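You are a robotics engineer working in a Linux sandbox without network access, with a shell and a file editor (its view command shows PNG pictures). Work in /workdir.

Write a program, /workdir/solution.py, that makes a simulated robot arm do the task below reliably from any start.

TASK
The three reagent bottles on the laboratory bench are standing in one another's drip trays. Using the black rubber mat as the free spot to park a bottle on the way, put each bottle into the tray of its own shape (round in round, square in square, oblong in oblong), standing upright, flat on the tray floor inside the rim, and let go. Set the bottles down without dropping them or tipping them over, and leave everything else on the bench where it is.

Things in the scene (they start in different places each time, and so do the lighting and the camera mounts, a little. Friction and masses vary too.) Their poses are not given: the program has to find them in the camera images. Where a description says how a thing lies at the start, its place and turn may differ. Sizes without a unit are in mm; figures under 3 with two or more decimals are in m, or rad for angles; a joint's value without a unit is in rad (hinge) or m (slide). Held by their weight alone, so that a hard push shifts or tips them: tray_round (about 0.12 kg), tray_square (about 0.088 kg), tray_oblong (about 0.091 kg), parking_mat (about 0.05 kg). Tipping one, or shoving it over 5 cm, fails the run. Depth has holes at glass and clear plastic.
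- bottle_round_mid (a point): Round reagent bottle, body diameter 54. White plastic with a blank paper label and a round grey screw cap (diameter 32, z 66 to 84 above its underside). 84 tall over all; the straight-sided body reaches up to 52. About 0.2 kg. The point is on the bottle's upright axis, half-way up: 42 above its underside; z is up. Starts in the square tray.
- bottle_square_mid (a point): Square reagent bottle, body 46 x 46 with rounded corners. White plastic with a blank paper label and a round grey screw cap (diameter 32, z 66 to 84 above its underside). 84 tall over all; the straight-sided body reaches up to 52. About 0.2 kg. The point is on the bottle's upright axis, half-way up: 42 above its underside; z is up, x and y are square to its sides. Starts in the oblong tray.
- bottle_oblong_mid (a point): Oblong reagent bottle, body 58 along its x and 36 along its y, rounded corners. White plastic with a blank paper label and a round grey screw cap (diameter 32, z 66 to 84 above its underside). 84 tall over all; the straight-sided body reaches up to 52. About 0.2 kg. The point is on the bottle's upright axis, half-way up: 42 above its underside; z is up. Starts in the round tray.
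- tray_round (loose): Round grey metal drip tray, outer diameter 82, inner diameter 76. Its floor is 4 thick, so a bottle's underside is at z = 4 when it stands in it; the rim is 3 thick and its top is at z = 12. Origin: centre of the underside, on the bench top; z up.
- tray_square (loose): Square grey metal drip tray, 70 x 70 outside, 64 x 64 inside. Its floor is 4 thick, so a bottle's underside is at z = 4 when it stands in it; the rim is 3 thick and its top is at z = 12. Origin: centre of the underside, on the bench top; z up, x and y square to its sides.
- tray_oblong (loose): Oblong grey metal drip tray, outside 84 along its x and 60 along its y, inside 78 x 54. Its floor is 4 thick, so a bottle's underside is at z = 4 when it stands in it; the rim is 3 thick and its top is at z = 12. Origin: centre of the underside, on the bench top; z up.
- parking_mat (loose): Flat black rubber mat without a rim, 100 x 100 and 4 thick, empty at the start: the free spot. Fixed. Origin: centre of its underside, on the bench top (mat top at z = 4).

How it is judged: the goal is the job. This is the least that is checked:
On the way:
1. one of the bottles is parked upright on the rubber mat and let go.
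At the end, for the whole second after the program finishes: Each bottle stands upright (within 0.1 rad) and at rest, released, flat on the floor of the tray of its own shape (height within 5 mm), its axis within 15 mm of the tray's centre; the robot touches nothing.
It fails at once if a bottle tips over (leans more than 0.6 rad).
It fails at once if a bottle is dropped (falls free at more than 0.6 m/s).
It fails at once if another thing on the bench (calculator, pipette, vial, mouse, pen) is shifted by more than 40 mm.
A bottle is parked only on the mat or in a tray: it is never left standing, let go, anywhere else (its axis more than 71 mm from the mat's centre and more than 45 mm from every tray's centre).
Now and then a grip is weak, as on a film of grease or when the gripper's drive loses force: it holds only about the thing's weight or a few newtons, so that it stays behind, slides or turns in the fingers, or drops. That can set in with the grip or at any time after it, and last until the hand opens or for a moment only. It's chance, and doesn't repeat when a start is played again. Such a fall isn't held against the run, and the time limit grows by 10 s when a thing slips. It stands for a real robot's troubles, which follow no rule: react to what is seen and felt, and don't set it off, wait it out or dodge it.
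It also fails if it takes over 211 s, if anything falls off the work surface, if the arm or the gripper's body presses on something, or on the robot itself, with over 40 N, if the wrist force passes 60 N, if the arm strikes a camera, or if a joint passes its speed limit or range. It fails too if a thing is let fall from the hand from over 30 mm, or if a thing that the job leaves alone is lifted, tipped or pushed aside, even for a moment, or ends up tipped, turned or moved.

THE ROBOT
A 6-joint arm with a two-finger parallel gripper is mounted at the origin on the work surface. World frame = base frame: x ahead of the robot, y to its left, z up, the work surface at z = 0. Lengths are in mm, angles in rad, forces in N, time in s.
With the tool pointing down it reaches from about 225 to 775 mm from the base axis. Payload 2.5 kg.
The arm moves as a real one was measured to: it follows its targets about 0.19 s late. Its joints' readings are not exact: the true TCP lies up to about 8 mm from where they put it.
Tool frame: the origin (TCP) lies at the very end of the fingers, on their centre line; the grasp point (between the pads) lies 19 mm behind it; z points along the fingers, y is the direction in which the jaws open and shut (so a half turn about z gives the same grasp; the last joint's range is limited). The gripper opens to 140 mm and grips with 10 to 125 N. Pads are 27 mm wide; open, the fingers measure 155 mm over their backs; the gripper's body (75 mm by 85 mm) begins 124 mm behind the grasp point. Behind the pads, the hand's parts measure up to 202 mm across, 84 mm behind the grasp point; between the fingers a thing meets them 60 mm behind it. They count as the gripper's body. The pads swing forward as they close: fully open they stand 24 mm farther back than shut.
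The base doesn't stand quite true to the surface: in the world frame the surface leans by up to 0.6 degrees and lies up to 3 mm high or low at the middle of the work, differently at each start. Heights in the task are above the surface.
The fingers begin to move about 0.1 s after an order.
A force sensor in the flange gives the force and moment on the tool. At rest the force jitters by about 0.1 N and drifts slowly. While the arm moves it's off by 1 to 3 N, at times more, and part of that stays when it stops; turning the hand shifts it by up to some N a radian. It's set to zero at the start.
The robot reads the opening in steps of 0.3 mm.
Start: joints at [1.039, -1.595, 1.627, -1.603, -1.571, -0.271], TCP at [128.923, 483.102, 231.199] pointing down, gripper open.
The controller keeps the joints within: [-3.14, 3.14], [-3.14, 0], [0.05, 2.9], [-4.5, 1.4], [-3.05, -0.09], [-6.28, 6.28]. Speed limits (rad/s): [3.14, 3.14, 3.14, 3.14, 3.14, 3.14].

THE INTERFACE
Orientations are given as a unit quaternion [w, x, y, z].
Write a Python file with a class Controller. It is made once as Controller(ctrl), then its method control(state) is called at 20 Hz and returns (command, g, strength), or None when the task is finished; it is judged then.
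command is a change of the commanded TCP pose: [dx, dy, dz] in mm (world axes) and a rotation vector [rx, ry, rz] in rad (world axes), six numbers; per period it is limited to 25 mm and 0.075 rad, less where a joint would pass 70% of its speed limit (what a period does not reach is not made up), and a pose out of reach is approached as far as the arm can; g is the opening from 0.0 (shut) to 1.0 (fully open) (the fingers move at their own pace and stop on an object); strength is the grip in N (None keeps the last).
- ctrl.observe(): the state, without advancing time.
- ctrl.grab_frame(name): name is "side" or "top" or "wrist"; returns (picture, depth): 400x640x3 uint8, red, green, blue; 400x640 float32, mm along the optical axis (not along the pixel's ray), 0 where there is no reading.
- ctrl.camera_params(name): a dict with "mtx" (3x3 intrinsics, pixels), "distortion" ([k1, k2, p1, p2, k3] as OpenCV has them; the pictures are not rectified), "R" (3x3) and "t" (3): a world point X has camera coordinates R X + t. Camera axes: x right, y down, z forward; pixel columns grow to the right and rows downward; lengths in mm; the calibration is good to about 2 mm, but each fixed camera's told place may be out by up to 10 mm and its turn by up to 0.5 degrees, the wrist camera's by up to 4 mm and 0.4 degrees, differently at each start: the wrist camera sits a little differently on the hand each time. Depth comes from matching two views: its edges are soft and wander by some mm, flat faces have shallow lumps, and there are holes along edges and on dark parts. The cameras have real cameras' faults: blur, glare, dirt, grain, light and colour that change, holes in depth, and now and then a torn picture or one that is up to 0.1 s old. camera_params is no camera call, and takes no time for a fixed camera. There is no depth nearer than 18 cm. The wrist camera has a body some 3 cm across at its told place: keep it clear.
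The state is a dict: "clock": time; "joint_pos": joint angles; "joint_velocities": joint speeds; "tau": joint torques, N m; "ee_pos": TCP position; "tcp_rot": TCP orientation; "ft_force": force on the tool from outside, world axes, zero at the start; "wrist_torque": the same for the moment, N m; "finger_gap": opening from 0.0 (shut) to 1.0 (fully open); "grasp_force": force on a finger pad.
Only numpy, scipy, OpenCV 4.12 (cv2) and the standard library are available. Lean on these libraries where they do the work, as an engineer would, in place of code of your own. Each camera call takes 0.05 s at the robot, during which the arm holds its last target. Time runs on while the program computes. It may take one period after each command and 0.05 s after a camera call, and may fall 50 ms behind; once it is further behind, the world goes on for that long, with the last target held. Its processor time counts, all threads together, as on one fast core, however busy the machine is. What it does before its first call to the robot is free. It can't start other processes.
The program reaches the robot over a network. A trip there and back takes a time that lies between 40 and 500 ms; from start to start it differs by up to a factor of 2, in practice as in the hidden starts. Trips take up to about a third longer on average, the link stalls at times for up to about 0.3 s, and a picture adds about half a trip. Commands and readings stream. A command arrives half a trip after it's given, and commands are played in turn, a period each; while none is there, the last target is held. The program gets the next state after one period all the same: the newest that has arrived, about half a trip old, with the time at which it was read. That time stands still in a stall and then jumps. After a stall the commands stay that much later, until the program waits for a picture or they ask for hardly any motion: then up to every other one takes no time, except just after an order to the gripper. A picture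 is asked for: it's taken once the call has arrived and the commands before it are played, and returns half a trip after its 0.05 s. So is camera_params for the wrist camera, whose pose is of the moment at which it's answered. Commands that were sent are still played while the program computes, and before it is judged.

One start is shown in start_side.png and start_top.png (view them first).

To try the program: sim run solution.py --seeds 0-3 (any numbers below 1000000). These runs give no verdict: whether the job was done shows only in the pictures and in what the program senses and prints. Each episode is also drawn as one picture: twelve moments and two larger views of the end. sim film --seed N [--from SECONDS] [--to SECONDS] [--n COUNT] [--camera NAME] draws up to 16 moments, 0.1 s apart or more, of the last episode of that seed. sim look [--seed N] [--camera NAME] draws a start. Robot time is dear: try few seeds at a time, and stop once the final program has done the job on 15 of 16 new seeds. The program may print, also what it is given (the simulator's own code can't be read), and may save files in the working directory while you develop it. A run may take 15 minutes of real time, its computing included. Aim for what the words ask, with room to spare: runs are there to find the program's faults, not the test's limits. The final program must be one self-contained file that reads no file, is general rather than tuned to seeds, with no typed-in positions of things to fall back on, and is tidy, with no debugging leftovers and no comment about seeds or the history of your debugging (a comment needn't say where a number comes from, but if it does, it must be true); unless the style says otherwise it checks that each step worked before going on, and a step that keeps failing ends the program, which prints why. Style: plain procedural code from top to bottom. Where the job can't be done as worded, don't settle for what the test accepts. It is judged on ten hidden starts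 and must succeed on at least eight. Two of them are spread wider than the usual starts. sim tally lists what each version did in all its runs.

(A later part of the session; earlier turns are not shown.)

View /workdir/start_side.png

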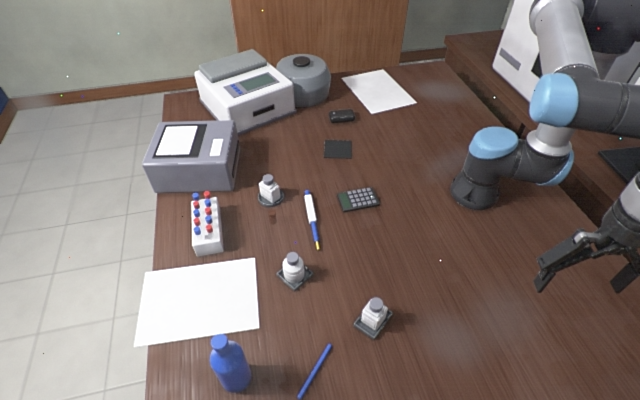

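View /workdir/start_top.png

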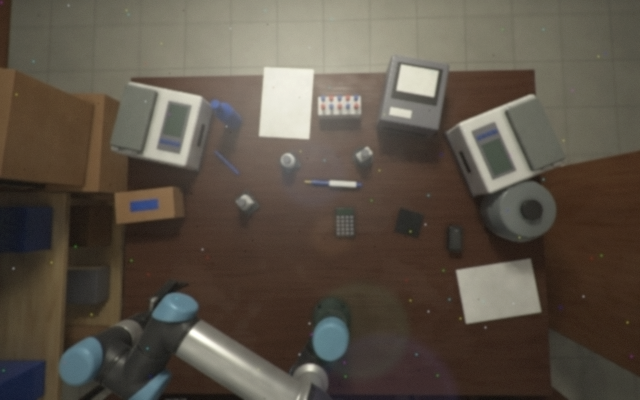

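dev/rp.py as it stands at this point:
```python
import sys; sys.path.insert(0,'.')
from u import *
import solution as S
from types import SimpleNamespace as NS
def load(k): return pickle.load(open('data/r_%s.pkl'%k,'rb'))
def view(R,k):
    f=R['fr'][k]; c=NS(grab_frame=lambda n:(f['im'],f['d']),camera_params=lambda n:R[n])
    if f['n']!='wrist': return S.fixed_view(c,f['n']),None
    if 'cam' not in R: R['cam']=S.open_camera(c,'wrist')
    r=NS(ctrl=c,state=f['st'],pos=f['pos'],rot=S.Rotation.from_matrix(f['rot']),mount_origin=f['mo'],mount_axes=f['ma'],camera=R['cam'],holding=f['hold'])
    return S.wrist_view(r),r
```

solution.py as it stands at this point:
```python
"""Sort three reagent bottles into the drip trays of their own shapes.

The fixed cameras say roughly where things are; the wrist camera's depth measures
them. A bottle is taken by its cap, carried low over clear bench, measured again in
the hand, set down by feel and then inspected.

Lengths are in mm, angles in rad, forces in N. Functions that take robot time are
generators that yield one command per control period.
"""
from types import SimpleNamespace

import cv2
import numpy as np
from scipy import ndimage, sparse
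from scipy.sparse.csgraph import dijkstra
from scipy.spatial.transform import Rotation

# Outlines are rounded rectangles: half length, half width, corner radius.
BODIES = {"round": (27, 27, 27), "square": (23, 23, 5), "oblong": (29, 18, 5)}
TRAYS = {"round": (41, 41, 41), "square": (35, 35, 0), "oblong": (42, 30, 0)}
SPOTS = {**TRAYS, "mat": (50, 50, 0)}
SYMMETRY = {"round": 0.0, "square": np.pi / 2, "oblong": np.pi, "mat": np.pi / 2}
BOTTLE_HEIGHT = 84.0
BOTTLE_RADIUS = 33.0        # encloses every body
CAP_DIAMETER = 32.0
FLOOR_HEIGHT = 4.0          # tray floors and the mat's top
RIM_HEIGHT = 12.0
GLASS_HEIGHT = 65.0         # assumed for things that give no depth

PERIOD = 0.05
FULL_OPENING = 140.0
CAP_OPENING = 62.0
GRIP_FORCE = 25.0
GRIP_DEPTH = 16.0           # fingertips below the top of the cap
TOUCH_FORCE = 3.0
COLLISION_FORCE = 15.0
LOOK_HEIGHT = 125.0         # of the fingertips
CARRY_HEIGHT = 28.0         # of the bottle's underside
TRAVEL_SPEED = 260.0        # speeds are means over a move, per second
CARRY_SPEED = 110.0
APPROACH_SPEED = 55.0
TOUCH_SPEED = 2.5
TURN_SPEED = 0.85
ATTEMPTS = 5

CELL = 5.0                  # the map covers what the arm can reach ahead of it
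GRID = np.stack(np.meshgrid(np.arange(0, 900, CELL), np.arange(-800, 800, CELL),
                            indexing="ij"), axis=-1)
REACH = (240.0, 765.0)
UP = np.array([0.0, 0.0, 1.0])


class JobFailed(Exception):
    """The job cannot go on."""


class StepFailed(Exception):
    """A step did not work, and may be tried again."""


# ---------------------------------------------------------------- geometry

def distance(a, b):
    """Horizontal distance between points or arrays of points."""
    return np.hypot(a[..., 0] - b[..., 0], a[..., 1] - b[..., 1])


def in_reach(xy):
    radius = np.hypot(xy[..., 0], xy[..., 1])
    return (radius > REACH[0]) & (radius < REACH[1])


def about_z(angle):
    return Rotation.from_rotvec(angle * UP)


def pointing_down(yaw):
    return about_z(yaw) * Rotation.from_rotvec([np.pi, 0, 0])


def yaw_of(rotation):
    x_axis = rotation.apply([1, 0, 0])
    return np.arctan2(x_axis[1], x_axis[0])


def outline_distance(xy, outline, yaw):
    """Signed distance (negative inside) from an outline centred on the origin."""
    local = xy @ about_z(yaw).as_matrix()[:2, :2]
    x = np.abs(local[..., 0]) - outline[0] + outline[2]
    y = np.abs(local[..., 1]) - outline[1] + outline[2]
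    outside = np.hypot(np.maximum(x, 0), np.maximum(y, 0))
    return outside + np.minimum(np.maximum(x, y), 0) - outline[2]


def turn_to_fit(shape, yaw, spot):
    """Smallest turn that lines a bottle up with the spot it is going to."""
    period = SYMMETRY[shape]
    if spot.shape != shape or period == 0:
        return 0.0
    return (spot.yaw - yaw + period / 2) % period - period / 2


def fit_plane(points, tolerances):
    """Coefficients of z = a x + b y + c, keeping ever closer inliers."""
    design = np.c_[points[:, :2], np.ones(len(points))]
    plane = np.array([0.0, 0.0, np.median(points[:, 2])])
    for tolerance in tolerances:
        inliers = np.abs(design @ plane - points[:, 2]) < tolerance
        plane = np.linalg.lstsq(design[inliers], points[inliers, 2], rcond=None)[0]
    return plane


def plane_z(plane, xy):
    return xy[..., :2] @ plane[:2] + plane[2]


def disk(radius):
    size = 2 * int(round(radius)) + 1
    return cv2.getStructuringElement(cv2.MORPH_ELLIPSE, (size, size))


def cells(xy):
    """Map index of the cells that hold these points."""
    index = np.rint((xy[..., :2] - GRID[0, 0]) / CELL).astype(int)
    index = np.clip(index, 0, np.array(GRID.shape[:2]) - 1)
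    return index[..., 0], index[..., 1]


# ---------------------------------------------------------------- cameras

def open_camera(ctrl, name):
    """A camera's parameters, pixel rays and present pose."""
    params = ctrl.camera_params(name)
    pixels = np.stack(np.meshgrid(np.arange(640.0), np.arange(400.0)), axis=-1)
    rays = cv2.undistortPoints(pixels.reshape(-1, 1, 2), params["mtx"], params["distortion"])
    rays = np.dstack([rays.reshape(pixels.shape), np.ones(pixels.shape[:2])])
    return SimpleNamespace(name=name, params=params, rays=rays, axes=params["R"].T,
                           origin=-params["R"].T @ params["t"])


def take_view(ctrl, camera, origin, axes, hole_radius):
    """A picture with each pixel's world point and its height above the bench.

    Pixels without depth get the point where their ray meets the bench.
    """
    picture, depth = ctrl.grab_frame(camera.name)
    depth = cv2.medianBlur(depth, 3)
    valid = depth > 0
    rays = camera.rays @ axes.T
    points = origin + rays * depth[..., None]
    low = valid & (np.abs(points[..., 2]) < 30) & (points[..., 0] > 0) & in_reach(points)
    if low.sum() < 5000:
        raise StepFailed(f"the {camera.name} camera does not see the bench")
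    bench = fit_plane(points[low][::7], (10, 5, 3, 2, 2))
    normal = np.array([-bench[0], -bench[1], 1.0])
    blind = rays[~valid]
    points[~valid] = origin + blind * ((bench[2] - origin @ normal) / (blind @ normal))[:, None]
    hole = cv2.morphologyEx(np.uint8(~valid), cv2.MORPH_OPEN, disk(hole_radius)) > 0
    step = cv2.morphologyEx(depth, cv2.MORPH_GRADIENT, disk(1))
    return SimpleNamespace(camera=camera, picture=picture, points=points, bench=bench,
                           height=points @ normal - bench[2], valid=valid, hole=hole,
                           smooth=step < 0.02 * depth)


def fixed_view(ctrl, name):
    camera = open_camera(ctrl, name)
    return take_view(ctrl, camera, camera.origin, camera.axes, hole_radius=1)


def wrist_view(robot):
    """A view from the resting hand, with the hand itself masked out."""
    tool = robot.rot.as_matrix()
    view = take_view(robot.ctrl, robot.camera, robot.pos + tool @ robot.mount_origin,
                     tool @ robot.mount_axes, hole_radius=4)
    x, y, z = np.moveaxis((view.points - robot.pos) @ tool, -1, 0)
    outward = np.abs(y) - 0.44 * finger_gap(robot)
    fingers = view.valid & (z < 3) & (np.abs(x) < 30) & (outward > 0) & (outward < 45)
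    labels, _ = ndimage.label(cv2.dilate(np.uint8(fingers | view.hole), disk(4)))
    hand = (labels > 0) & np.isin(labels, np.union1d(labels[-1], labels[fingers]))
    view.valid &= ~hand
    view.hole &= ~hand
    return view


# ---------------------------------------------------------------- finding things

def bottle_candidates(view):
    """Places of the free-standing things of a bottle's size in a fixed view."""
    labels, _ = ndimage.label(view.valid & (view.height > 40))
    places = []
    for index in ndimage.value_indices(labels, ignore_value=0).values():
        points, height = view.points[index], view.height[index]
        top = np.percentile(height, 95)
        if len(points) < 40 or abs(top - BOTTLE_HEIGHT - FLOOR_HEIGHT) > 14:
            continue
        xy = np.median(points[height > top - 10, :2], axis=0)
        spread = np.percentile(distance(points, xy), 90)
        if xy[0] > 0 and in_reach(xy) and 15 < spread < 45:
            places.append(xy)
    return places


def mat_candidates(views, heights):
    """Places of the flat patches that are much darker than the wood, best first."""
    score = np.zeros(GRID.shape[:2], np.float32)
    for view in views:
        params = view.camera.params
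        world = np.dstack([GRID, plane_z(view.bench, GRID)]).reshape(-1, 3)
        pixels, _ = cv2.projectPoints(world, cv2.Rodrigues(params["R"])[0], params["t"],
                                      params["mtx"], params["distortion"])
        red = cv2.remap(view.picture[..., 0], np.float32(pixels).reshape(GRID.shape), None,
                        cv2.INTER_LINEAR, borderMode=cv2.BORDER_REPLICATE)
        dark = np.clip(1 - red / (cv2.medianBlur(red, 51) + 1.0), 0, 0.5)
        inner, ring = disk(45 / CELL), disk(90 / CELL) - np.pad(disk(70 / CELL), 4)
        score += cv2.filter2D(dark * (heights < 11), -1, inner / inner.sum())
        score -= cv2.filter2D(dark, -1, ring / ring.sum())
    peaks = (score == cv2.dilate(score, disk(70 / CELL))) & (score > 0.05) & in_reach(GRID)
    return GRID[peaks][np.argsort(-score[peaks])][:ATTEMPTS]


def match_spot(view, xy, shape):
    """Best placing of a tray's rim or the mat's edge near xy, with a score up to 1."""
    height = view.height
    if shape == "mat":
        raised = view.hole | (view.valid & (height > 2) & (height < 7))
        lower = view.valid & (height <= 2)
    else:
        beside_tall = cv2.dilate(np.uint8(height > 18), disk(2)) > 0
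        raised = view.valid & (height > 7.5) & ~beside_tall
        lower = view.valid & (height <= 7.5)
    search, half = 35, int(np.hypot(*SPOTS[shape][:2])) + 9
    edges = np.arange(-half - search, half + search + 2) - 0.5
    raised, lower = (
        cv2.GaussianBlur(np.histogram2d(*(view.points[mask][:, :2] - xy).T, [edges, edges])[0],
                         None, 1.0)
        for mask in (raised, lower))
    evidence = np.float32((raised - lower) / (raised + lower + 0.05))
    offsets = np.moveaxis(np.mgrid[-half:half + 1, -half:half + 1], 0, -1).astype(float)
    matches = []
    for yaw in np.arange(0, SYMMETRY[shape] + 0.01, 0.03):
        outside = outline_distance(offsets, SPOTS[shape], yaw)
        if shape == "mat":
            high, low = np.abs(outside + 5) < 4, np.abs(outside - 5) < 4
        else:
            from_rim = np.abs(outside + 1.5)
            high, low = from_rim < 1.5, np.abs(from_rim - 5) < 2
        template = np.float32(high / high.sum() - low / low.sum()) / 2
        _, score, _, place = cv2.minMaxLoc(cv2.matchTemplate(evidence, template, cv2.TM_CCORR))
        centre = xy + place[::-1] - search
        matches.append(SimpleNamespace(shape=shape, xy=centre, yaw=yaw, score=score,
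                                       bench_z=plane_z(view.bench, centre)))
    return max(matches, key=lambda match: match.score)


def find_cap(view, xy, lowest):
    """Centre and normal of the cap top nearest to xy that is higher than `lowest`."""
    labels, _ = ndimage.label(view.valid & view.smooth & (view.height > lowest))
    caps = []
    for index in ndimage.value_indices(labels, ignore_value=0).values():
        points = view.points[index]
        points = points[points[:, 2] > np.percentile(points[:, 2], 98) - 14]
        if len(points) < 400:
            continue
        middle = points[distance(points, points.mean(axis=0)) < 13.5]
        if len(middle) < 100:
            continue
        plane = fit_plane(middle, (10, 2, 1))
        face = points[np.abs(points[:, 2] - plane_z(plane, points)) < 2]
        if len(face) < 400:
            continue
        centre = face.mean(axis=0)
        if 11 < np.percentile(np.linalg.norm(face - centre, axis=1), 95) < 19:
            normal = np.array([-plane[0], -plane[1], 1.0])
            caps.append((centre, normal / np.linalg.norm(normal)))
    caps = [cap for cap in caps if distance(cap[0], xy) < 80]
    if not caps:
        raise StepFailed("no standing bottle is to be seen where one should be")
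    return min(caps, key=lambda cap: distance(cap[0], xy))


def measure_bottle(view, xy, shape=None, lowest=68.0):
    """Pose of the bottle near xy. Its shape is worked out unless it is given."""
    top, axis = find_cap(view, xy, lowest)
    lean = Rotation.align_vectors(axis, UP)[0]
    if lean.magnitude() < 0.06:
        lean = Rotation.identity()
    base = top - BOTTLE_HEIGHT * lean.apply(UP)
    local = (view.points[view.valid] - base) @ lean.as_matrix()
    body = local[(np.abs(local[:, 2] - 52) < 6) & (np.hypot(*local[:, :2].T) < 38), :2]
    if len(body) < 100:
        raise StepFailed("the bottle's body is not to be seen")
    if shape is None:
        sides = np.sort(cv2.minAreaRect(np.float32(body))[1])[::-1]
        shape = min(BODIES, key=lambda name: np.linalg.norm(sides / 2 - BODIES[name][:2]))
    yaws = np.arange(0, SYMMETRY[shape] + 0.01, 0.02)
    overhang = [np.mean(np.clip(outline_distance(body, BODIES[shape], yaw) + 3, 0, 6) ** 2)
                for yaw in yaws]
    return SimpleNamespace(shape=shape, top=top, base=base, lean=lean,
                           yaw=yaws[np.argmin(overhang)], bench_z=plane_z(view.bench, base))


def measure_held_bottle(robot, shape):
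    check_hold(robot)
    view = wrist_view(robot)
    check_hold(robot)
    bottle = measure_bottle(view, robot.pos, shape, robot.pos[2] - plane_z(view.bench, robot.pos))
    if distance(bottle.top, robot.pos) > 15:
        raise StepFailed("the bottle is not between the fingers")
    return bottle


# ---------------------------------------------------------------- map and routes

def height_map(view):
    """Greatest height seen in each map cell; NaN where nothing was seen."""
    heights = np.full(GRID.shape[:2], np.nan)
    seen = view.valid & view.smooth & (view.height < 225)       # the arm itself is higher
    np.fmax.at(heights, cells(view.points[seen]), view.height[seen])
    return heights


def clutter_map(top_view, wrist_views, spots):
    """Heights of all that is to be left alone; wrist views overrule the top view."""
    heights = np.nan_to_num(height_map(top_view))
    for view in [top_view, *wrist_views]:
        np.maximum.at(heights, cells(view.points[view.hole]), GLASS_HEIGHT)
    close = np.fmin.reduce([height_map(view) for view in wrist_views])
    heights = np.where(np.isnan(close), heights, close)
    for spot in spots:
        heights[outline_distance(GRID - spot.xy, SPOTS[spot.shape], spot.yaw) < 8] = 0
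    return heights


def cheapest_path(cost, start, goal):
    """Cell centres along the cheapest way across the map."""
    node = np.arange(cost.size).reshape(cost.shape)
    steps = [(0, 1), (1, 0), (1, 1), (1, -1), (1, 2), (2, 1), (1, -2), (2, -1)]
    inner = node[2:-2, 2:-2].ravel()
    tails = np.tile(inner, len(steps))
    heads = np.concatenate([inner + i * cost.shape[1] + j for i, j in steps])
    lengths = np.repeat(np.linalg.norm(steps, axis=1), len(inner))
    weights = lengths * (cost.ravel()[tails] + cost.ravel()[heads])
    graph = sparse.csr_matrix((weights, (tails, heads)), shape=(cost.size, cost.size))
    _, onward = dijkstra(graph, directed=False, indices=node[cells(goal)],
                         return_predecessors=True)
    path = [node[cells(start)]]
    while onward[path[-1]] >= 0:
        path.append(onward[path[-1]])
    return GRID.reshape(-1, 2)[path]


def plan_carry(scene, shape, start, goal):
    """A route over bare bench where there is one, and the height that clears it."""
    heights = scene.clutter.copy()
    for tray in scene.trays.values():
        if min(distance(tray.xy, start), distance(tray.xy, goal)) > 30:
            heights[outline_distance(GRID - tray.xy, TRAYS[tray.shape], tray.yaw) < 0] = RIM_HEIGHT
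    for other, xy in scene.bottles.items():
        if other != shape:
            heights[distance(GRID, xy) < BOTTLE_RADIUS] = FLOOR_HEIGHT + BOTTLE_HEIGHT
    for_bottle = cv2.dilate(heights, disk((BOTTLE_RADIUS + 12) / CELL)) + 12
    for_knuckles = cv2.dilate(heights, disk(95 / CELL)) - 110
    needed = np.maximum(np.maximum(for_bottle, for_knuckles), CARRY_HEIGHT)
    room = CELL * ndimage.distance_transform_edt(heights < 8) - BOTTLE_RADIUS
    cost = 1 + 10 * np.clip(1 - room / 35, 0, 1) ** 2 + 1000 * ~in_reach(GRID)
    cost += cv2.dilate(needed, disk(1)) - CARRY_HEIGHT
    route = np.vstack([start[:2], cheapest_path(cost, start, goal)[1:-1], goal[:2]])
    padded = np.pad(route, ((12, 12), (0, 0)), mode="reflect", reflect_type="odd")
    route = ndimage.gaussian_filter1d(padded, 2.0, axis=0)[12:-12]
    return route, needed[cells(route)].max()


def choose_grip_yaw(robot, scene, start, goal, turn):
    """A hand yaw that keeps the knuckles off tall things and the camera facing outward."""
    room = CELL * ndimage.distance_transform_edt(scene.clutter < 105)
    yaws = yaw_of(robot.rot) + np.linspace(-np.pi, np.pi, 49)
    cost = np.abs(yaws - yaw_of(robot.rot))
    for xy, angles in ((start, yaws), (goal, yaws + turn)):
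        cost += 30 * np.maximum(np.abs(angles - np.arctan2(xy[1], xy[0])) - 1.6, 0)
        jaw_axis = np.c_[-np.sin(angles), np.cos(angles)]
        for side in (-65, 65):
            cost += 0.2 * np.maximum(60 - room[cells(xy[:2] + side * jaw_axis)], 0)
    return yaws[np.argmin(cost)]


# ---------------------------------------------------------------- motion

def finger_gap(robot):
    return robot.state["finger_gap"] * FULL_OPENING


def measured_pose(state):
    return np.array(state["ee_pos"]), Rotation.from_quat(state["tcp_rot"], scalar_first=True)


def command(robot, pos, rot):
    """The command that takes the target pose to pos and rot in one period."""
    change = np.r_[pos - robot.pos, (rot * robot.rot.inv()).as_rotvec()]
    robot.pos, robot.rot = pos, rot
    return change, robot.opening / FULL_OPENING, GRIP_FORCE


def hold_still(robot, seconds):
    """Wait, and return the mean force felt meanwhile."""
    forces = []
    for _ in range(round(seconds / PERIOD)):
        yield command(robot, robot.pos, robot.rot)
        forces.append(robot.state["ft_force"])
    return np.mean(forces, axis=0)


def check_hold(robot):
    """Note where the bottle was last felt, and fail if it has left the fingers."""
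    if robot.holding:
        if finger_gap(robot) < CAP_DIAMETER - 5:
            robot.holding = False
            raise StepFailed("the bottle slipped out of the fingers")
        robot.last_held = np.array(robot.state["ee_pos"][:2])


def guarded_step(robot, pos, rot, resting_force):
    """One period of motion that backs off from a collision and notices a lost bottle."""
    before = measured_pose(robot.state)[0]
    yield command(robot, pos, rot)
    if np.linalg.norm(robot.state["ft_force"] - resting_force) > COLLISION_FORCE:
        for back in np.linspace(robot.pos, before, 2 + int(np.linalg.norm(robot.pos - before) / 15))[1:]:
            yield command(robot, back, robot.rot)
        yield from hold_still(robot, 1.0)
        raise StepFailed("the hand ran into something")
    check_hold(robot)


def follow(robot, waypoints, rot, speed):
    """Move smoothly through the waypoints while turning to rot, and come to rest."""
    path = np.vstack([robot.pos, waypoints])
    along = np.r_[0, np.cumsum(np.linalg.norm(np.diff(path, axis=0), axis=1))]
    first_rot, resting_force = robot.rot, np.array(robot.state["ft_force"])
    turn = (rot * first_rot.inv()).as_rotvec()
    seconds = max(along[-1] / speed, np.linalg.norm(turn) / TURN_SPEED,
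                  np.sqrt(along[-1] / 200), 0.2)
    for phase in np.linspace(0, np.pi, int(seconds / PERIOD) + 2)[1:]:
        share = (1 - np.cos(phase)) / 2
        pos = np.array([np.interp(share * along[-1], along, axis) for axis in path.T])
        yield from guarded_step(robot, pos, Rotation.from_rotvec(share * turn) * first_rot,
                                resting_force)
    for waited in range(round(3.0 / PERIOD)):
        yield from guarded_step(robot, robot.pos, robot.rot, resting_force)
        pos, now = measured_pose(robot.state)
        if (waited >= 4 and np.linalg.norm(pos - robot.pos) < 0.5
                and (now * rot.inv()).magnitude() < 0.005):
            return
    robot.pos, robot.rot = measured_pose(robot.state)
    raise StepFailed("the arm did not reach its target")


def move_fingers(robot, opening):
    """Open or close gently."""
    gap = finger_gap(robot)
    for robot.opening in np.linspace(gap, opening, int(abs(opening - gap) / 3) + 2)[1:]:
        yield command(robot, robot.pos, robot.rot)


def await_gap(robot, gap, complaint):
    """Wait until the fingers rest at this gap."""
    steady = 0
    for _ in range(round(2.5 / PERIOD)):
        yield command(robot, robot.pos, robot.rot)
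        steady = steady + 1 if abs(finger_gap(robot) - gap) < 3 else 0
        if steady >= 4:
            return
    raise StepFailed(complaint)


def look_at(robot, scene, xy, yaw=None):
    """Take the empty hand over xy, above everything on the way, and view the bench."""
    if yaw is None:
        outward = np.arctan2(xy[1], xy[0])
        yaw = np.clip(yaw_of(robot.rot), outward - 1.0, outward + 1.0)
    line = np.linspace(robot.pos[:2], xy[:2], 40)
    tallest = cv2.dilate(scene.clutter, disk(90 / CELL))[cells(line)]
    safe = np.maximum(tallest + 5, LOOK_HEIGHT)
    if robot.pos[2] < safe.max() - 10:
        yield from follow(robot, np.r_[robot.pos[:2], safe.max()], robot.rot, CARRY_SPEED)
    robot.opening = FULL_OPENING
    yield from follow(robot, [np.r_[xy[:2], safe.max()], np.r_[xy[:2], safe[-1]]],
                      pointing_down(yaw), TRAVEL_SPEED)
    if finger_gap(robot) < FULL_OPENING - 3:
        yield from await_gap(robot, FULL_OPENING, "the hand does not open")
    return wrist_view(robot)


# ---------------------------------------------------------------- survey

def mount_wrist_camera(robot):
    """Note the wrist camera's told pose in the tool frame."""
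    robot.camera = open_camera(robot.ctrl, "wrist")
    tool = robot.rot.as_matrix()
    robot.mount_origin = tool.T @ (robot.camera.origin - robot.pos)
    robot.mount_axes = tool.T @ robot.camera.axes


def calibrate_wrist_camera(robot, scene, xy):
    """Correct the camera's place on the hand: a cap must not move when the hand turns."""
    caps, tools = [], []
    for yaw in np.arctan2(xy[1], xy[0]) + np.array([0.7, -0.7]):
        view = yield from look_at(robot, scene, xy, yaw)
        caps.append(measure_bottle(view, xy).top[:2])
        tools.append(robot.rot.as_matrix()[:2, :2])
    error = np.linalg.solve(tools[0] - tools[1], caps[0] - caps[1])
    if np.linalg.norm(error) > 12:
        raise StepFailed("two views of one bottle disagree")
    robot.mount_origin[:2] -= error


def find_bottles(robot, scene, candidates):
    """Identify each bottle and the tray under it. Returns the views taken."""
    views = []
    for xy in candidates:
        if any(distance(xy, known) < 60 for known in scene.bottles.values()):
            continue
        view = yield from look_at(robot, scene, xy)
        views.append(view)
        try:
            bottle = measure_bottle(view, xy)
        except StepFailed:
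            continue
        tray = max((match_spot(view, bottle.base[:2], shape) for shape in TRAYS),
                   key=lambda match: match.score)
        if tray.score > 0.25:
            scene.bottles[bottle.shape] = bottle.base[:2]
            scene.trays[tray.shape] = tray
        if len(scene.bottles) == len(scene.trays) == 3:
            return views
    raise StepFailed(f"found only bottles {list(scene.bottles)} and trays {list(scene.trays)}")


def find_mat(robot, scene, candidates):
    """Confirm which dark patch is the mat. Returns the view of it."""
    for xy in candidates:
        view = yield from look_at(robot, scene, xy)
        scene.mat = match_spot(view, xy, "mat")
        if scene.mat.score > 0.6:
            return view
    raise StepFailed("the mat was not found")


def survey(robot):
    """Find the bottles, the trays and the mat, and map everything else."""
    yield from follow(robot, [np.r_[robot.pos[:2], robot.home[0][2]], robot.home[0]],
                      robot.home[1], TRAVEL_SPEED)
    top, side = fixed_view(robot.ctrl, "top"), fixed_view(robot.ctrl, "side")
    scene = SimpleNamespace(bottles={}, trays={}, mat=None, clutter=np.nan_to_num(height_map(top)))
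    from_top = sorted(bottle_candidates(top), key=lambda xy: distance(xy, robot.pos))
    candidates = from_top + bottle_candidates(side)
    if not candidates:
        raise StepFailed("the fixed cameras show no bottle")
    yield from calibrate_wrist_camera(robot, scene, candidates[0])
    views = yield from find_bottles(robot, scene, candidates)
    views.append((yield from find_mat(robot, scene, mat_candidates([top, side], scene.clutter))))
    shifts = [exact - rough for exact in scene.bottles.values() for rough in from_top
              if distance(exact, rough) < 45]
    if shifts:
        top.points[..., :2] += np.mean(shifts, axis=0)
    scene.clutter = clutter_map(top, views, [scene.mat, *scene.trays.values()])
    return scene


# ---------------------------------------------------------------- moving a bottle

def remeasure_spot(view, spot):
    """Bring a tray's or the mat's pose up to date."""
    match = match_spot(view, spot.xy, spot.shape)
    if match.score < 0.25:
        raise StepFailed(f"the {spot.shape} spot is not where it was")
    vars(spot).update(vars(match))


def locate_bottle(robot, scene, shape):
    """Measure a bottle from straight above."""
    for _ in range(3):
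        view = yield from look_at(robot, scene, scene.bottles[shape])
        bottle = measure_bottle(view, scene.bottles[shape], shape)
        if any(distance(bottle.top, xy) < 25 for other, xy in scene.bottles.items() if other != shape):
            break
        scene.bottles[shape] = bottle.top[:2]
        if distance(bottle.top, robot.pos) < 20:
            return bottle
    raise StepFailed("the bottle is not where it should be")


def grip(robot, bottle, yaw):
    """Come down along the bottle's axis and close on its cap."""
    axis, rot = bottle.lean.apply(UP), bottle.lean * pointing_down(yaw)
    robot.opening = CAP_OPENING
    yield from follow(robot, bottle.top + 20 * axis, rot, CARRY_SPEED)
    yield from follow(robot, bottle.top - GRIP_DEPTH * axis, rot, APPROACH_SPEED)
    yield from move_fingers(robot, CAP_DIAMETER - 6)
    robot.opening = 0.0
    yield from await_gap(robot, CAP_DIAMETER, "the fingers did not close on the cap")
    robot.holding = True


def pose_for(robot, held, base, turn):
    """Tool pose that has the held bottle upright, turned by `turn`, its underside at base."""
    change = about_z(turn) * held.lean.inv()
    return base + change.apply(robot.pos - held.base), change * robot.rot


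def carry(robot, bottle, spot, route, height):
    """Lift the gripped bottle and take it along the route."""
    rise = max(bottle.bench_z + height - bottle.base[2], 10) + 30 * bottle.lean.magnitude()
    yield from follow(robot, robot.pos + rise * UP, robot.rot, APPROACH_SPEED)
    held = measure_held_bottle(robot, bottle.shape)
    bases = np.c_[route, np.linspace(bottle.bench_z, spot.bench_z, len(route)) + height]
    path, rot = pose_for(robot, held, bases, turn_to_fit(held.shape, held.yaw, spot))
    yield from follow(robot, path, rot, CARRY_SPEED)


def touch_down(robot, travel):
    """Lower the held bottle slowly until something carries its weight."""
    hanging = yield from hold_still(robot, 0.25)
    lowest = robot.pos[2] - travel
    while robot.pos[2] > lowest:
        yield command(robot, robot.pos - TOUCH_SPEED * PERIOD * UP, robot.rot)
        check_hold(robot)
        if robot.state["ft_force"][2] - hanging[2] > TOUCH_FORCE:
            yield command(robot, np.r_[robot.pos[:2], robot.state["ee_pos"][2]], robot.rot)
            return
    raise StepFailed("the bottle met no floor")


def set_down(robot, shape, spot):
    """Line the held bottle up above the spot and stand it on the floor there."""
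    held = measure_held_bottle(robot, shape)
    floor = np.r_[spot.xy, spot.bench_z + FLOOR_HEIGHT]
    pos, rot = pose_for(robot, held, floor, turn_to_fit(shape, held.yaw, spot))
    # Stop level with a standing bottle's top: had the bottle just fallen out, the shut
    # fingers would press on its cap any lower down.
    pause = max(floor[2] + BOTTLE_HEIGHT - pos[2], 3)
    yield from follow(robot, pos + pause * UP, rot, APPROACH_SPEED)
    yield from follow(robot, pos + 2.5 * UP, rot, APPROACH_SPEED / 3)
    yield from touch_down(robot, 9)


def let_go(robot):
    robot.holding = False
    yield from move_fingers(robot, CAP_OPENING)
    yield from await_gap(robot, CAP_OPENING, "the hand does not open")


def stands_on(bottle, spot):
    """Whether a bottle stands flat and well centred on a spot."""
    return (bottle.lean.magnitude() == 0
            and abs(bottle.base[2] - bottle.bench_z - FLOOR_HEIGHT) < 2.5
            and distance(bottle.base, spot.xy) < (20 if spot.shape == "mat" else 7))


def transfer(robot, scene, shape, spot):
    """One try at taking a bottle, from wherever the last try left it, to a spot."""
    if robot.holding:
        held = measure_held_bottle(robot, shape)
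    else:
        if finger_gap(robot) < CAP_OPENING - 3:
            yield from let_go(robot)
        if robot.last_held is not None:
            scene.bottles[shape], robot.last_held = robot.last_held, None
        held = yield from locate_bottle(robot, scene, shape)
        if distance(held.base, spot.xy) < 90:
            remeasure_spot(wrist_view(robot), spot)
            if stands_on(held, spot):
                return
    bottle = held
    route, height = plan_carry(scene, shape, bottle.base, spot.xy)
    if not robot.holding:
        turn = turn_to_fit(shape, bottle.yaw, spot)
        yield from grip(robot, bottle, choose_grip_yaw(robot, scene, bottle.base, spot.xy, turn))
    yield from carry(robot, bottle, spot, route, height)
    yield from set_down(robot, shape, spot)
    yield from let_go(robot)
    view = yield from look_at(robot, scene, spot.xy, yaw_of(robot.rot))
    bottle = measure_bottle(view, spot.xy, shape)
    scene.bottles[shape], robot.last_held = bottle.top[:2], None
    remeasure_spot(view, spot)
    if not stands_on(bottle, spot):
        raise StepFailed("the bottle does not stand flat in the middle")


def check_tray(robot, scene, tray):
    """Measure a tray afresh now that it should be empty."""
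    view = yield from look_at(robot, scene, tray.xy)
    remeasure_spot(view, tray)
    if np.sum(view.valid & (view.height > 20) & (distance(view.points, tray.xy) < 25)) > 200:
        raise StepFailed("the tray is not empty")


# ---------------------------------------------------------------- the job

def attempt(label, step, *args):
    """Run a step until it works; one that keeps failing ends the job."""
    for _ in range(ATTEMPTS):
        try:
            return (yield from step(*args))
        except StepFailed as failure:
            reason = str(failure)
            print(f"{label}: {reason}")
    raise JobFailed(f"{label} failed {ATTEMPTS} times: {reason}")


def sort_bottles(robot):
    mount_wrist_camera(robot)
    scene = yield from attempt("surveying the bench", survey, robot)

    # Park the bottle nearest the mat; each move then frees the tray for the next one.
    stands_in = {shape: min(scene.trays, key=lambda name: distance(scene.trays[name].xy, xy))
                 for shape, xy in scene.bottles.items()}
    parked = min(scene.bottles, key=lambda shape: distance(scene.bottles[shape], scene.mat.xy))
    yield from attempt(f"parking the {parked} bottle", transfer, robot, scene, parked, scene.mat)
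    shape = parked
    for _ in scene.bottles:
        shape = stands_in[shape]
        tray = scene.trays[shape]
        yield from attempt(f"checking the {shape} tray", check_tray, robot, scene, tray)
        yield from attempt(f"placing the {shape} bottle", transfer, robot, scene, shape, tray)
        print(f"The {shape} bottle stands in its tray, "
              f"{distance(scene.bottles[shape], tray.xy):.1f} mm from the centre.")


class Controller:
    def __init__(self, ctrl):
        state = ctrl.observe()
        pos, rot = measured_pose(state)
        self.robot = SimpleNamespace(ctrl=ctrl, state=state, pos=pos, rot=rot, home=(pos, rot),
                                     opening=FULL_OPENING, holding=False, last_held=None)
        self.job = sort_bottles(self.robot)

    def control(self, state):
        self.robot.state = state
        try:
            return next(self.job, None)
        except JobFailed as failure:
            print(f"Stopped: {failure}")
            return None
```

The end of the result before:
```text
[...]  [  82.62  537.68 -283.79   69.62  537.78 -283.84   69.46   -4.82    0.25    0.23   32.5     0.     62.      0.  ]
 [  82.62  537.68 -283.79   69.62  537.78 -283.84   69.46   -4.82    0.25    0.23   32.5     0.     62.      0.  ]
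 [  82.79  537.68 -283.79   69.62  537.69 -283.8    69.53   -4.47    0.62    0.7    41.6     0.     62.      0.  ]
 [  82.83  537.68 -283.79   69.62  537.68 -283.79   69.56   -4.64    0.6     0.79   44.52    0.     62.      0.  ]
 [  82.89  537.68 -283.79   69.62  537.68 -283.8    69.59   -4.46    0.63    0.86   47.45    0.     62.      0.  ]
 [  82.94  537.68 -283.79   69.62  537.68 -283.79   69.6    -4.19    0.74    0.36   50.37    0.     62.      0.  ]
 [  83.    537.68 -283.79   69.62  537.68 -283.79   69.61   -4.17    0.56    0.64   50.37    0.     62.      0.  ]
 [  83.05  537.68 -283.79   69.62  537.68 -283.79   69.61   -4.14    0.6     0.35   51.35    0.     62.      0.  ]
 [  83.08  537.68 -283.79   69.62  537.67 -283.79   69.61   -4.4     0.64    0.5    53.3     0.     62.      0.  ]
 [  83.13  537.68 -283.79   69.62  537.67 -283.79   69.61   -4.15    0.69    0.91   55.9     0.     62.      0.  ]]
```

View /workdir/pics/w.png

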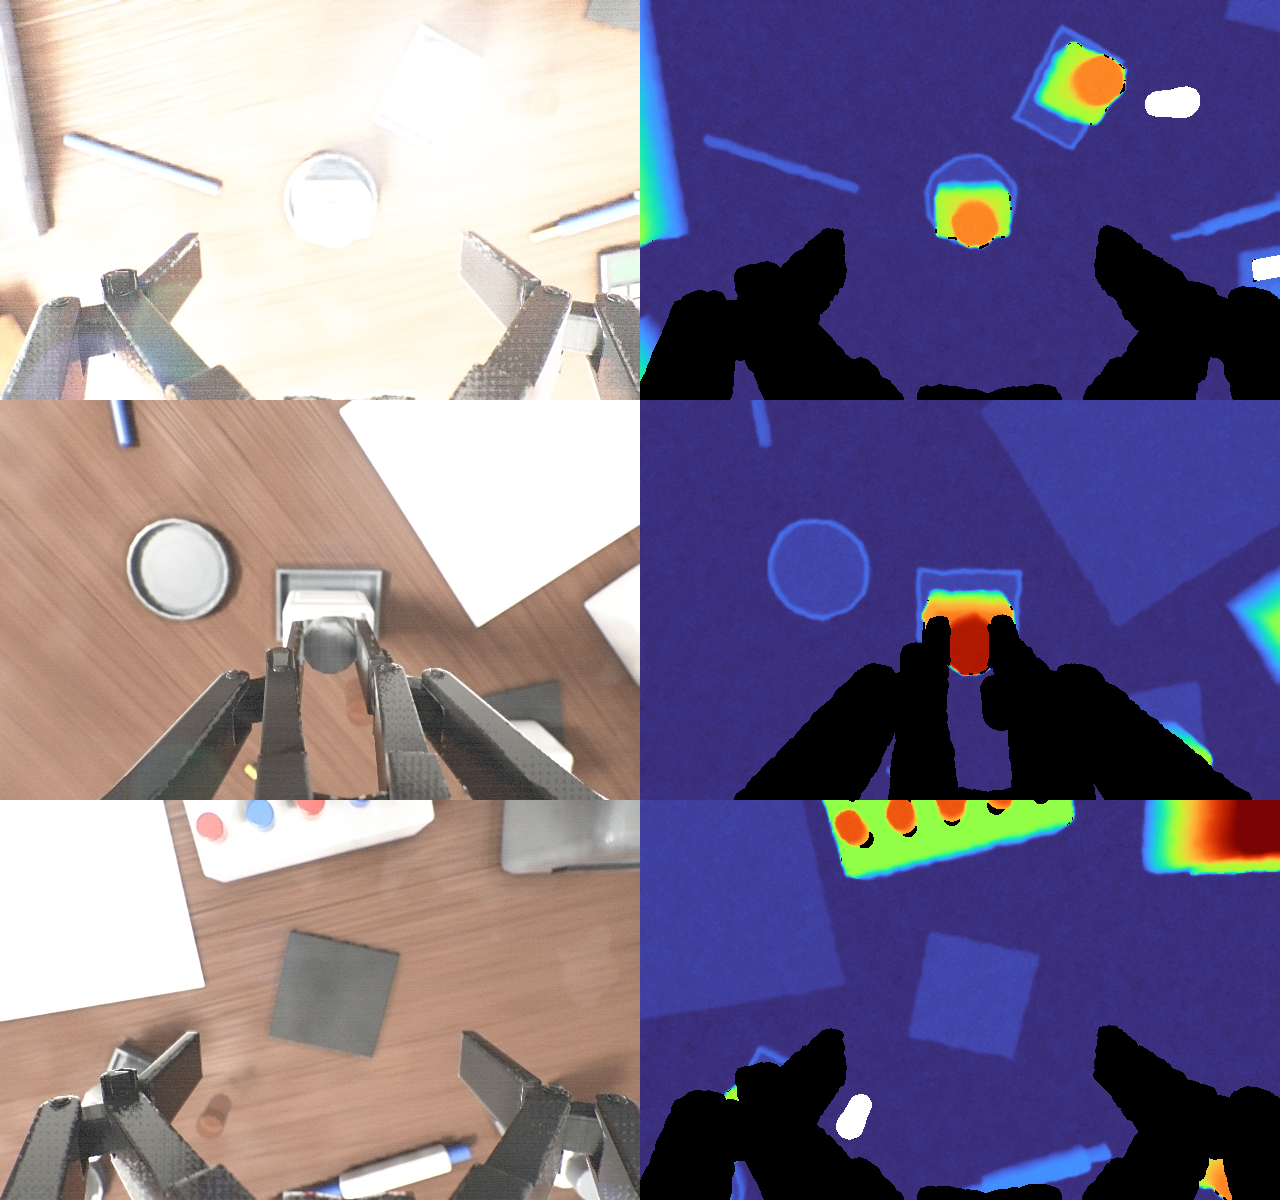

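```bash
cd /workdir; cat > dev/ed1.py <<'E'
s=open('solution.py').read()
def rep(a,b):
    global s
    assert s.count(a)==1,(s.count(a),a); s=s.replace(a,b)
def between(a,b,new):
    global s
    i=s.index(a); j=s.index(b,i); s=s[:i]+new+s[j:]
rep("BOTTLE_HEIGHT = 84.0\n","BOTTLE_HEIGHT = 84.0\nBODY_HEIGHT = 52.0\n")
rep("GRIP_FORCE = 25.0\n","GRIP_FORCE = 30.0\nSET_DOWN_GRIP = 15.0        # light, so that the cap slides before anything is pressed hard\n")
between("TRAVEL_SPEED =","ATTEMPTS","""TRAVEL_SPEED = 320.0        # top speeds, per second
CARRY_SPEED = 150.0
APPROACH_SPEED = 60.0
LOWERING_SPEED = 20.0
TOUCH_SPEED = 2.5
TURN_SPEED = 1.0
""")
rep("(10, 5, 3, 2, 2))","(10, 5, 3, 2, 1.5, 1, 1))")
rep("""    return SimpleNamespace(camera=camera, picture=picture, points=points, bench=bench,
                           height=points @ normal - bench[2], valid=valid, hole=hole,
                           smooth=step < 0.02 * depth)""","""    return SimpleNamespace(camera=camera, origin=origin, picture=picture, points=points,
                           bench=bench, height=points @ normal - bench[2], valid=valid,
                           hole=hole, smooth=step < 0.02 * depth)""")
between("def measure_bottle(","# ---------------------------------------------------------------- map",'''def match_body(view, base, lean, shapes):
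    """The shape and yaw that best explain which rays are stopped at the top of the body."""
    points = (view.points - base) @ lean.as_matrix()
    eye = (view.origin - base) @ lean.as_matrix()
    on_cap = cv2.dilate(np.uint8(points[..., 2] > BODY_HEIGHT + 12), disk(3)) > 0
    points = points[view.valid & ~on_cap & (distance(view.points, base) < 100)]
    crossing = eye[:2] + (points - eye)[:, :2] * (BODY_HEIGHT - eye[2]) / (points - eye)[:, 2:]
    near = np.hypot(*crossing.T) < BOTTLE_RADIUS + 4
    side = np.where(points[near, 2] > BODY_HEIGHT - 8, 1, -1)
    if np.sum(side > 0) < 100:
        raise StepFailed("the bottle's body is not to be seen")
    fits = [(np.clip(side * outline_distance(crossing[near], BODIES[shape], yaw), 0, 4).mean(),
             shape, yaw)
            for shape in shapes for yaw in np.arange(0, SYMMETRY[shape] + 0.01, 0.02)]
    return min(fits)[1:]


def measure_bottle(view, xy, shape=None, lowest=68.0):
    """Pose of the bottle near xy. Its shape is worked out unless it is given."""
    top, axis = find_cap(view, xy, lowest)
    upright = axis[2] > np.cos(0.06)        # smaller leans are lost in the depth noise
    lean = Rotation.identity() if upright else Rotation.align_vectors(axis, UP)[0]
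    base = top - BOTTLE_HEIGHT * lean.apply(UP)
    shape, yaw = match_body(view, base, lean, [shape] if shape else BODIES)
    return SimpleNamespace(shape=shape, top=top, base=base, upright=upright, lean=lean, yaw=yaw,
                           bench_z=plane_z(view.bench, base))


def measure_held_bottle(robot, shape):
    """Pose of the bottle that hangs in the resting hand."""
    view = wrist_view(robot)
    robot.state = robot.ctrl.observe()
    check_hold(robot)
    bottle = measure_bottle(view, robot.pos, shape, robot.pos[2] - plane_z(view.bench, robot.pos))
    if distance(bottle.top, robot.pos) > 20:
        raise StepFailed("the bottle is not between the fingers")
    return bottle


''')
between("def clutter_map(","def cheapest_path",'''def clutter_map(top_view, wrist_views, spots):
    """Heights of all that is to be left alone; wrist views overrule the top view."""
    close = np.fmin.reduce([height_map(view) for view in wrist_views])
    heights = np.where(np.isnan(close), np.nan_to_num(height_map(top_view)), close)
    glass = np.zeros(heights.shape, bool)
    for view in [top_view, *wrist_views]:
        glass[cells(view.points[view.hole])] = True
    glass = ndimage.binary_dilation(glass & np.isnan(close))
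    heights = np.maximum(heights, GLASS_HEIGHT * glass)
    for spot in spots:
        heights[outline_distance(GRID - spot.xy, SPOTS[spot.shape], spot.yaw) < 8] = 0
    return heights


''')
rep("robot.opening / FULL_OPENING, GRIP_FORCE","robot.opening / FULL_OPENING, robot.strength")
between("def guarded_step(","    for waited in",'''def guarded_step(robot, pos, rot, resting_force):
    """One period of motion that backs off from a collision and notices a lost bottle."""
    free_pos = measured_pose(robot.state)[0]
    yield command(robot, pos, rot)
    force = robot.state["ft_force"]
    if min(np.linalg.norm(force - resting_force), np.linalg.norm(force)) > COLLISION_FORCE:
        for back in np.linspace(pos, free_pos, 2 + int(np.linalg.norm(pos - free_pos) / 15))[1:]:
            yield command(robot, back, rot)
        raise StepFailed("the hand ran into something")
    check_hold(robot)


def follow(robot, waypoints, rot, speed):
    """Move smoothly through the waypoints while turning to rot, and come to rest."""
    path = np.vstack([robot.pos, waypoints])
    along = np.r_[0, np.cumsum(np.linalg.norm(np.diff(path, axis=0), axis=1))]
    first_rot, resting_force = robot.rot, np.array(robot.state["ft_force"])
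    turn = (rot * first_rot.inv()).as_rotvec()
    seconds = max(along[-1] / speed, np.linalg.norm(turn) / TURN_SPEED)
    pace = np.convolve(np.ones(int(seconds / PERIOD) + 1), np.hanning(12)[1:-1])
    for share in np.cumsum(pace) / pace.sum():
        pos = np.array([np.interp(share * along[-1], along, axis) for axis in path.T])
        yield from guarded_step(robot, pos, Rotation.from_rotvec(share * turn) * first_rot,
                                resting_force)
''')
rep("abs(finger_gap(robot) - gap) < 3 else 0\n        if steady >= 4:","abs(finger_gap(robot) - gap) < 4 else 0\n        if steady >= 5:")
between("def calibrate_wrist_camera(","def find_mat(",'''def calibrate_wrist_camera(robot, scene, cap):
    """Correct the camera's place on the hand: a cap just seen must stay put as the hand turns."""
    first_rot, yaw = robot.rot, yaw_of(robot.rot)
    yaw += np.copysign(1.4, np.arctan2(cap[1], cap[0]) - yaw)
    view = yield from look_at(robot, scene, robot.pos, yaw)
    error = np.linalg.solve((robot.rot.as_matrix() - first_rot.as_matrix())[:2, :2],
                            (measure_bottle(view, cap).top - cap)[:2])
    if np.linalg.norm(error) > 12:
        raise StepFailed("two views of one bottle disagree")
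    robot.mount_origin[:2] -= error


def find_bottles(robot, scene, candidates):
    """Identify each bottle and the tray under it. Returns the views taken."""
    views = []
    for xy in candidates:
        if any(distance(xy, known) < 60 for known in scene.bottles.values()):
            continue
        view = yield from look_at(robot, scene, xy)
        try:
            bottle = measure_bottle(view, xy)
        except StepFailed:
            continue
        if not views:
            yield from calibrate_wrist_camera(robot, scene, bottle.top)
            view = wrist_view(robot)
            bottle = measure_bottle(view, xy)
        views.append(view)
        tray = max((match_spot(view, bottle.base[:2], shape) for shape in TRAYS),
                   key=lambda match: match.score)
        if tray.score > MIN_MATCH and tray.shape != bottle.shape:
            scene.bottles[bottle.shape] = bottle.base[:2]
            scene.trays[tray.shape] = tray
        if len(scene.bottles) == len(scene.trays) == 3:
            return views
    raise StepFailed(f"found only bottles {list(scene.bottles)} and trays {list(scene.trays)}")


''')
rep("ATTEMPTS = 5\n","MIN_MATCH = 0.2             # least score at which a rim counts as seen\nATTEMPTS = 5\n")
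between("    candidates = from_top +","    views.append((yield","    views = yield from find_bottles(robot, scene, from_top + bottle_candidates(side))\n")
rep("match.score < 0.25","match.score < MIN_MATCH")
between("def locate_bottle(","def check_tray(",'''def stands_on(bottle, spot):
    """Whether a bottle stands flat and well centred on a spot."""
    return (bottle.upright
            and abs(bottle.base[2] - bottle.bench_z - FLOOR_HEIGHT) < 2.5
            and distance(bottle.base, spot.xy) < (20 if spot.shape == "mat" else 8))


def locate_bottle(robot, scene, shape):
    """Measure a bottle from straight above, starting where it was last felt or seen."""
    if robot.last_held is not None:
        scene.bottles[shape], robot.last_held = robot.last_held, None
    others = np.array([xy for other, xy in scene.bottles.items() if other != shape])
    for _ in range(3):
        view = yield from look_at(robot, scene, scene.bottles[shape])
        bottle = measure_bottle(view, scene.bottles[shape], shape)
        if distance(others, bottle.top).min() < 25:
            break
        scene.bottles[shape] = bottle.top[:2]
        if distance(bottle.top, robot.pos) < 20:
            return bottle, view
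    raise StepFailed("the bottle is not where it should be")


def grip(robot, bottle, yaw):
    """Come down along the bottle's axis and close on its cap."""
    axis, rot = bottle.lean.apply(UP), bottle.lean * pointing_down(yaw)
    robot.opening, robot.strength = CAP_OPENING, GRIP_FORCE
    yield from follow(robot, bottle.top + 20 * axis, rot, CARRY_SPEED)
    yield from follow(robot, bottle.top - GRIP_DEPTH * axis, rot, APPROACH_SPEED)
    yield from move_fingers(robot, CAP_DIAMETER - 6)
    robot.opening = 0.0
    yield from await_gap(robot, CAP_DIAMETER, "the fingers did not close on the cap")
    robot.holding = True


def pose_for(robot, held, base, turn):
    """Tool pose that has the held bottle upright, turned by `turn`, its underside at base."""
    change = about_z(turn) * held.lean.inv()
    return base + change.apply(robot.pos - held.base), change * robot.rot


def lift(robot, bottle, height):
    """Raise the gripped bottle, upright, to this height. Returns its pose in the hand."""
    base = np.r_[bottle.base[:2], bottle.bench_z + height]
    if not bottle.upright:
        yield from follow(robot, robot.pos + RIM_HEIGHT * UP, robot.rot, APPROACH_SPEED)
        bottle = measure_held_bottle(robot, bottle.shape)
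    yield from follow(robot, *pose_for(robot, bottle, base, 0), APPROACH_SPEED)
    return measure_held_bottle(robot, bottle.shape)


def carry(robot, held, spot, route, height):
    """Take the held bottle along the route. Returns its pose in the hand."""
    bases = np.c_[route, np.linspace(held.bench_z, spot.bench_z, len(route)) + height]
    path, rot = pose_for(robot, held, bases, turn_to_fit(held, spot))
    yield from follow(robot, path, rot, CARRY_SPEED)
    return measure_held_bottle(robot, held.shape)


def touch_down(robot, travel):
    """Lower the held bottle slowly until something carries its weight."""
    hanging = yield from hold_still(robot, 0.25)
    lowest = robot.pos[2] - travel
    while robot.pos[2] > lowest:
        yield command(robot, robot.pos - TOUCH_SPEED * PERIOD * UP, robot.rot)
        check_hold(robot)
        if robot.state["ft_force"][2] - hanging[2] > TOUCH_FORCE:
            yield command(robot, np.r_[robot.pos[:2], robot.state["ee_pos"][2]], robot.rot)
            break
    yield from hold_still(robot, 0.25)


def let_go(robot):
    robot.holding = False
    yield from move_fingers(robot, CAP_OPENING)
    yield from await_gap(robot, CAP_OPENING, "the hand does not open")


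def set_down(robot, held, xy, turn):
    """Line the held bottle up above xy, stand it on the floor there and let go."""
    floor = np.r_[xy[:2], held.bench_z + FLOOR_HEIGHT]
    pos, rot = pose_for(robot, held, floor, turn)
    # Stop level with a standing bottle's top: had the bottle just fallen out, the shut
    # fingers would press on its cap any lower down.
    pause = max(floor[2] + BOTTLE_HEIGHT - pos[2], 3)
    yield from follow(robot, pos + pause * UP, rot, APPROACH_SPEED)
    robot.strength = SET_DOWN_GRIP
    yield from follow(robot, pos + 2 * UP, rot, LOWERING_SPEED)
    yield from touch_down(robot, 6)
    if measure_held_bottle(robot, held.shape).base[2] - floor[2] > 2.5:
        raise StepFailed("the bottle did not come down to the floor")
    yield from let_go(robot)


def transfer(robot, scene, shape, spot):
    """One try at taking a bottle, from wherever the last try left it, to a spot."""
    if robot.holding and cap_in_fingers(robot):
        robot.strength = GRIP_FORCE
        bottle = measure_held_bottle(robot, shape)
    else:
        if finger_gap(robot) < CAP_OPENING - 4:
            yield from let_go(robot)
        bottle, _ = yield from locate_bottle(robot, scene, shape)
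        if distance(bottle.base, spot.xy) < 80:
            remeasure_spot((yield from look_at(robot, scene, spot.xy)), spot)
            if stands_on(bottle, spot):
                return
    route, height = plan_carry(scene, shape, bottle.base, spot.xy)
    if not robot.holding:
        yaw = choose_grip_yaw(robot, scene, bottle.base, spot.xy, turn_to_fit(bottle, spot))
        yield from grip(robot, bottle, yaw)

    held = yield from lift(robot, bottle, height)
    sliding = held.top[2] - robot.pos[2] < GRIP_DEPTH - 4
    if sliding and any(stands_on(bottle, place) for place in (scene.mat, *scene.trays.values())):
        yield from set_down(robot, held, bottle.base, 0)
        raise StepFailed("the bottle slid in the fingers and was put back")
    held = yield from carry(robot, held, spot, route, height)
    yield from set_down(robot, held, spot.xy, turn_to_fit(held, spot))

    bottle, view = yield from locate_bottle(robot, scene, shape)
    remeasure_spot(view, spot)
    if not stands_on(bottle, spot):
        raise StepFailed("the bottle does not stand flat in the middle")


''')
between("def turn_to_fit(","def fit_plane",'''def turn_to_fit(bottle, spot):
    """Smallest turn that lines a bottle up with the spot it is going to."""
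    period = SYMMETRY[bottle.shape]
    if spot.shape != bottle.shape or period == 0:
        return 0.0
    return (spot.yaw - bottle.yaw + period / 2) % period - period / 2


''')
rep("def measured_pose(","def cap_in_fingers(robot):\n    return finger_gap(robot) > CAP_DIAMETER - 5\n\n\ndef measured_pose(")
rep("        if finger_gap(robot) < CAP_DIAMETER - 5:","        if not cap_in_fingers(robot):")
between("def attempt(","def sort_bottles",'''def attempt(label, step, robot, *args):
    """Run a step until it works; one that keeps failing ends the job."""
    for _ in range(ATTEMPTS):
        try:
            return (yield from step(robot, *args))
        except StepFailed as failure:
            reason = str(failure)
        print(f"{label}, at {robot.state['clock']:.1f} s: {reason}")
        yield from hold_still(robot, 0.7)
    raise JobFailed(f"{label} failed {ATTEMPTS} times: {reason}")


''')
rep("""opening=FULL_OPENING, holding=False, last_held=None)""","""opening=FULL_OPENING, strength=GRIP_FORCE,
                                     holding=False, last_held=None)""")
rep("outward - 1.0, outward + 1.0","outward - 1.6, outward + 1.6")
rep("REACH = (240.0, 765.0)","REACH = (240.0, 775.0)")
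open('solution.py','w').write(s)
E
python3 dev/ed1.py; cat > dev/t2.py <<'E'
from rp import *
import builtins
last={}
def mymin(*a,**k):
    if len(a)==1 and isinstance(a[0],list) and isinstance(a[0][0],tuple) and len(a[0][0])==3: last['f']={s:builtins.min(f[0] for f in a[0] if f[1]==s) for s in {f[1] for f in a[0]}}
    return builtins.min(*a,**k)
S.min=mymin
for f in sorted(glob.glob('data/r_*.pkl')):
    R=pickle.load(open(f,'rb'))
    for k in range(2,len(R['fr'])):
        v,r=view(R,k)
        lo=r.pos[2]-S.plane_z(v.bench,r.pos) if r.holding else 68
        try: b=S.measure_bottle(v,r.pos,None,lo)
        except S.StepFailed: continue
        print(f[7:-4],k,'H' if r.holding else ' ',b.shape,'%.2f'%b.yaw,np.sort(list(last['f'].values())),'lean %.3f h %.1f'%(np.arccos(S.find_cap(v,r.pos,lo)[1][2]),b.base[2]-b.bench_z))
E
python3 dev/t2.py
```

```text
10843 2   oblong 1.34 [0.007 0.472 0.537] lean 0.019 h 3.9
10843 3   oblong 1.36 [0.013 0.389 0.452] lean 0.023 h 3.9
10843 4   oblong 1.34 [0.014 0.38  0.44 ] lean 0.012 h 3.8
10843 5   square 0.90 [0.006 0.123 0.401] lean 0.012 h 3.7
10843 6   round 0.00 [0.019 0.16  0.447] lean 0.017 h 3.7
10843 7   oblong 1.34 [0.013 0.389 0.441] lean 0.010 h 3.8
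10843 9   square 0.88 [0.014 0.143 0.419] lean 0.019 h 3.8
10843 10 H square 0.86 [0.005 0.125 0.264] lean 0.014 h 27.7
10843 11 H square 0.84 [0.006 0.123 0.278] lean 0.019 h 27.8
10843 12   square 0.88 [0.01  0.152 0.382] lean 0.019 h 3.8
10843 14   oblong 1.34 [0.018 0.389 0.448] lean 0.021 h 3.9
10843 15 H oblong 1.34 [0.01  0.356 0.453] lean 0.022 h 27.5
10843 16   oblong 1.32 [0.011 0.396 0.447] lean 0.024 h 3.9
10843 17 H oblong 1.32 [0.014 0.318 0.405] lean 0.019 h 25.4
10843 18 H oblong 2.44 [0.014 0.343 0.426] lean 0.016 h 27.7
10843 19   oblong 2.46 [0.019 0.39  0.459] lean 0.019 h 3.8
10843 21   round 0.00 [0.016 0.123 0.429] lean 0.018 h 3.7
10843 22 H round 0.00 [0.006 0.104 0.231] lean 0.017 h 27.6
10843 23 H round 0.00 [0.005 0.103 0.241] lean 0.022 h 27.7
10843 24   round 0.00 [0.006 0.144 0.41 ] lean 0.011 h 3.7
10843 26   square 0.90 [0.016 0.215 0.393] lean 0.016 h 3.8
10843 27 H square 0.92 [0.011 0.095 0.334] lean 0.023 h 27.6
10843 28 H square 0.38 [0.008 0.098 0.331] lean 0.019 h 27.9
10843 29   square 0.30 [0.013 0.202 0.404] lean 0.026 h 3.7
11774 2   square 0.10 [0.018 0.184 0.403] lean 0.027 h 3.6
11774 3   square 0.10 [0.015 0.179 0.481] lean 0.028 h 3.5
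11774 4   square 0.08 [0.011 0.194 0.455] lean 0.022 h 3.6
11774 5   round 0.00 [0.02  0.145 0.43 ] lean 0.027 h 3.4
11774 6   oblong 3.10 [0.023 0.489 0.568] lean 0.017 h 3.6
11774 8   square 0.10 [0.023 0.21  0.378] lean 0.030 h 3.5
11774 9 H square 0.14 [0.01  0.12  0.333] lean 0.019 h 27.5
11774 10 H square 0.10 [0.017 0.132 0.307] lean 0.019 h 27.7
11774 11   square 0.12 [0.014 0.213 0.404] lean 0.027 h 3.5
11774 13   oblong 3.10 [0.015 0.452 0.523] lean 0.025 h 3.7
11774 14 H oblong 3.12 [0.02  0.244 0.256] lean 0.025 h 27.6
11774 15 H oblong 0.06 [0.026 0.253 0.265] lean 0.019 h 28.0
11774 16   oblong 0.04 [0.012 0.482 0.559] lean 0.035 h 3.5
11774 18   round 0.00 [0.012 0.137 0.42 ] lean 0.027 h 3.5
11774 19 H round 0.00 [0.022 0.086 0.282] lean 0.027 h 27.4
11774 20 H round 0.00 [0.027 0.073 0.285] lean 0.022 h 27.8
11774 21   round 0.00 [0.013 0.139 0.422] lean 0.040 h 3.5
11774 23   square 0.12 [0.021 0.212 0.427] lean 0.027 h 3.5
11774 24 H square 0.16 [0.013 0.118 0.332] lean 0.023 h 27.5
11774 25 H square 1.44 [0.019 0.124 0.31 ] lean 0.026 h 28.0
11774 26   square 1.44 [0.017 0.208 0.41 ] lean 0.018 h 3.6
```

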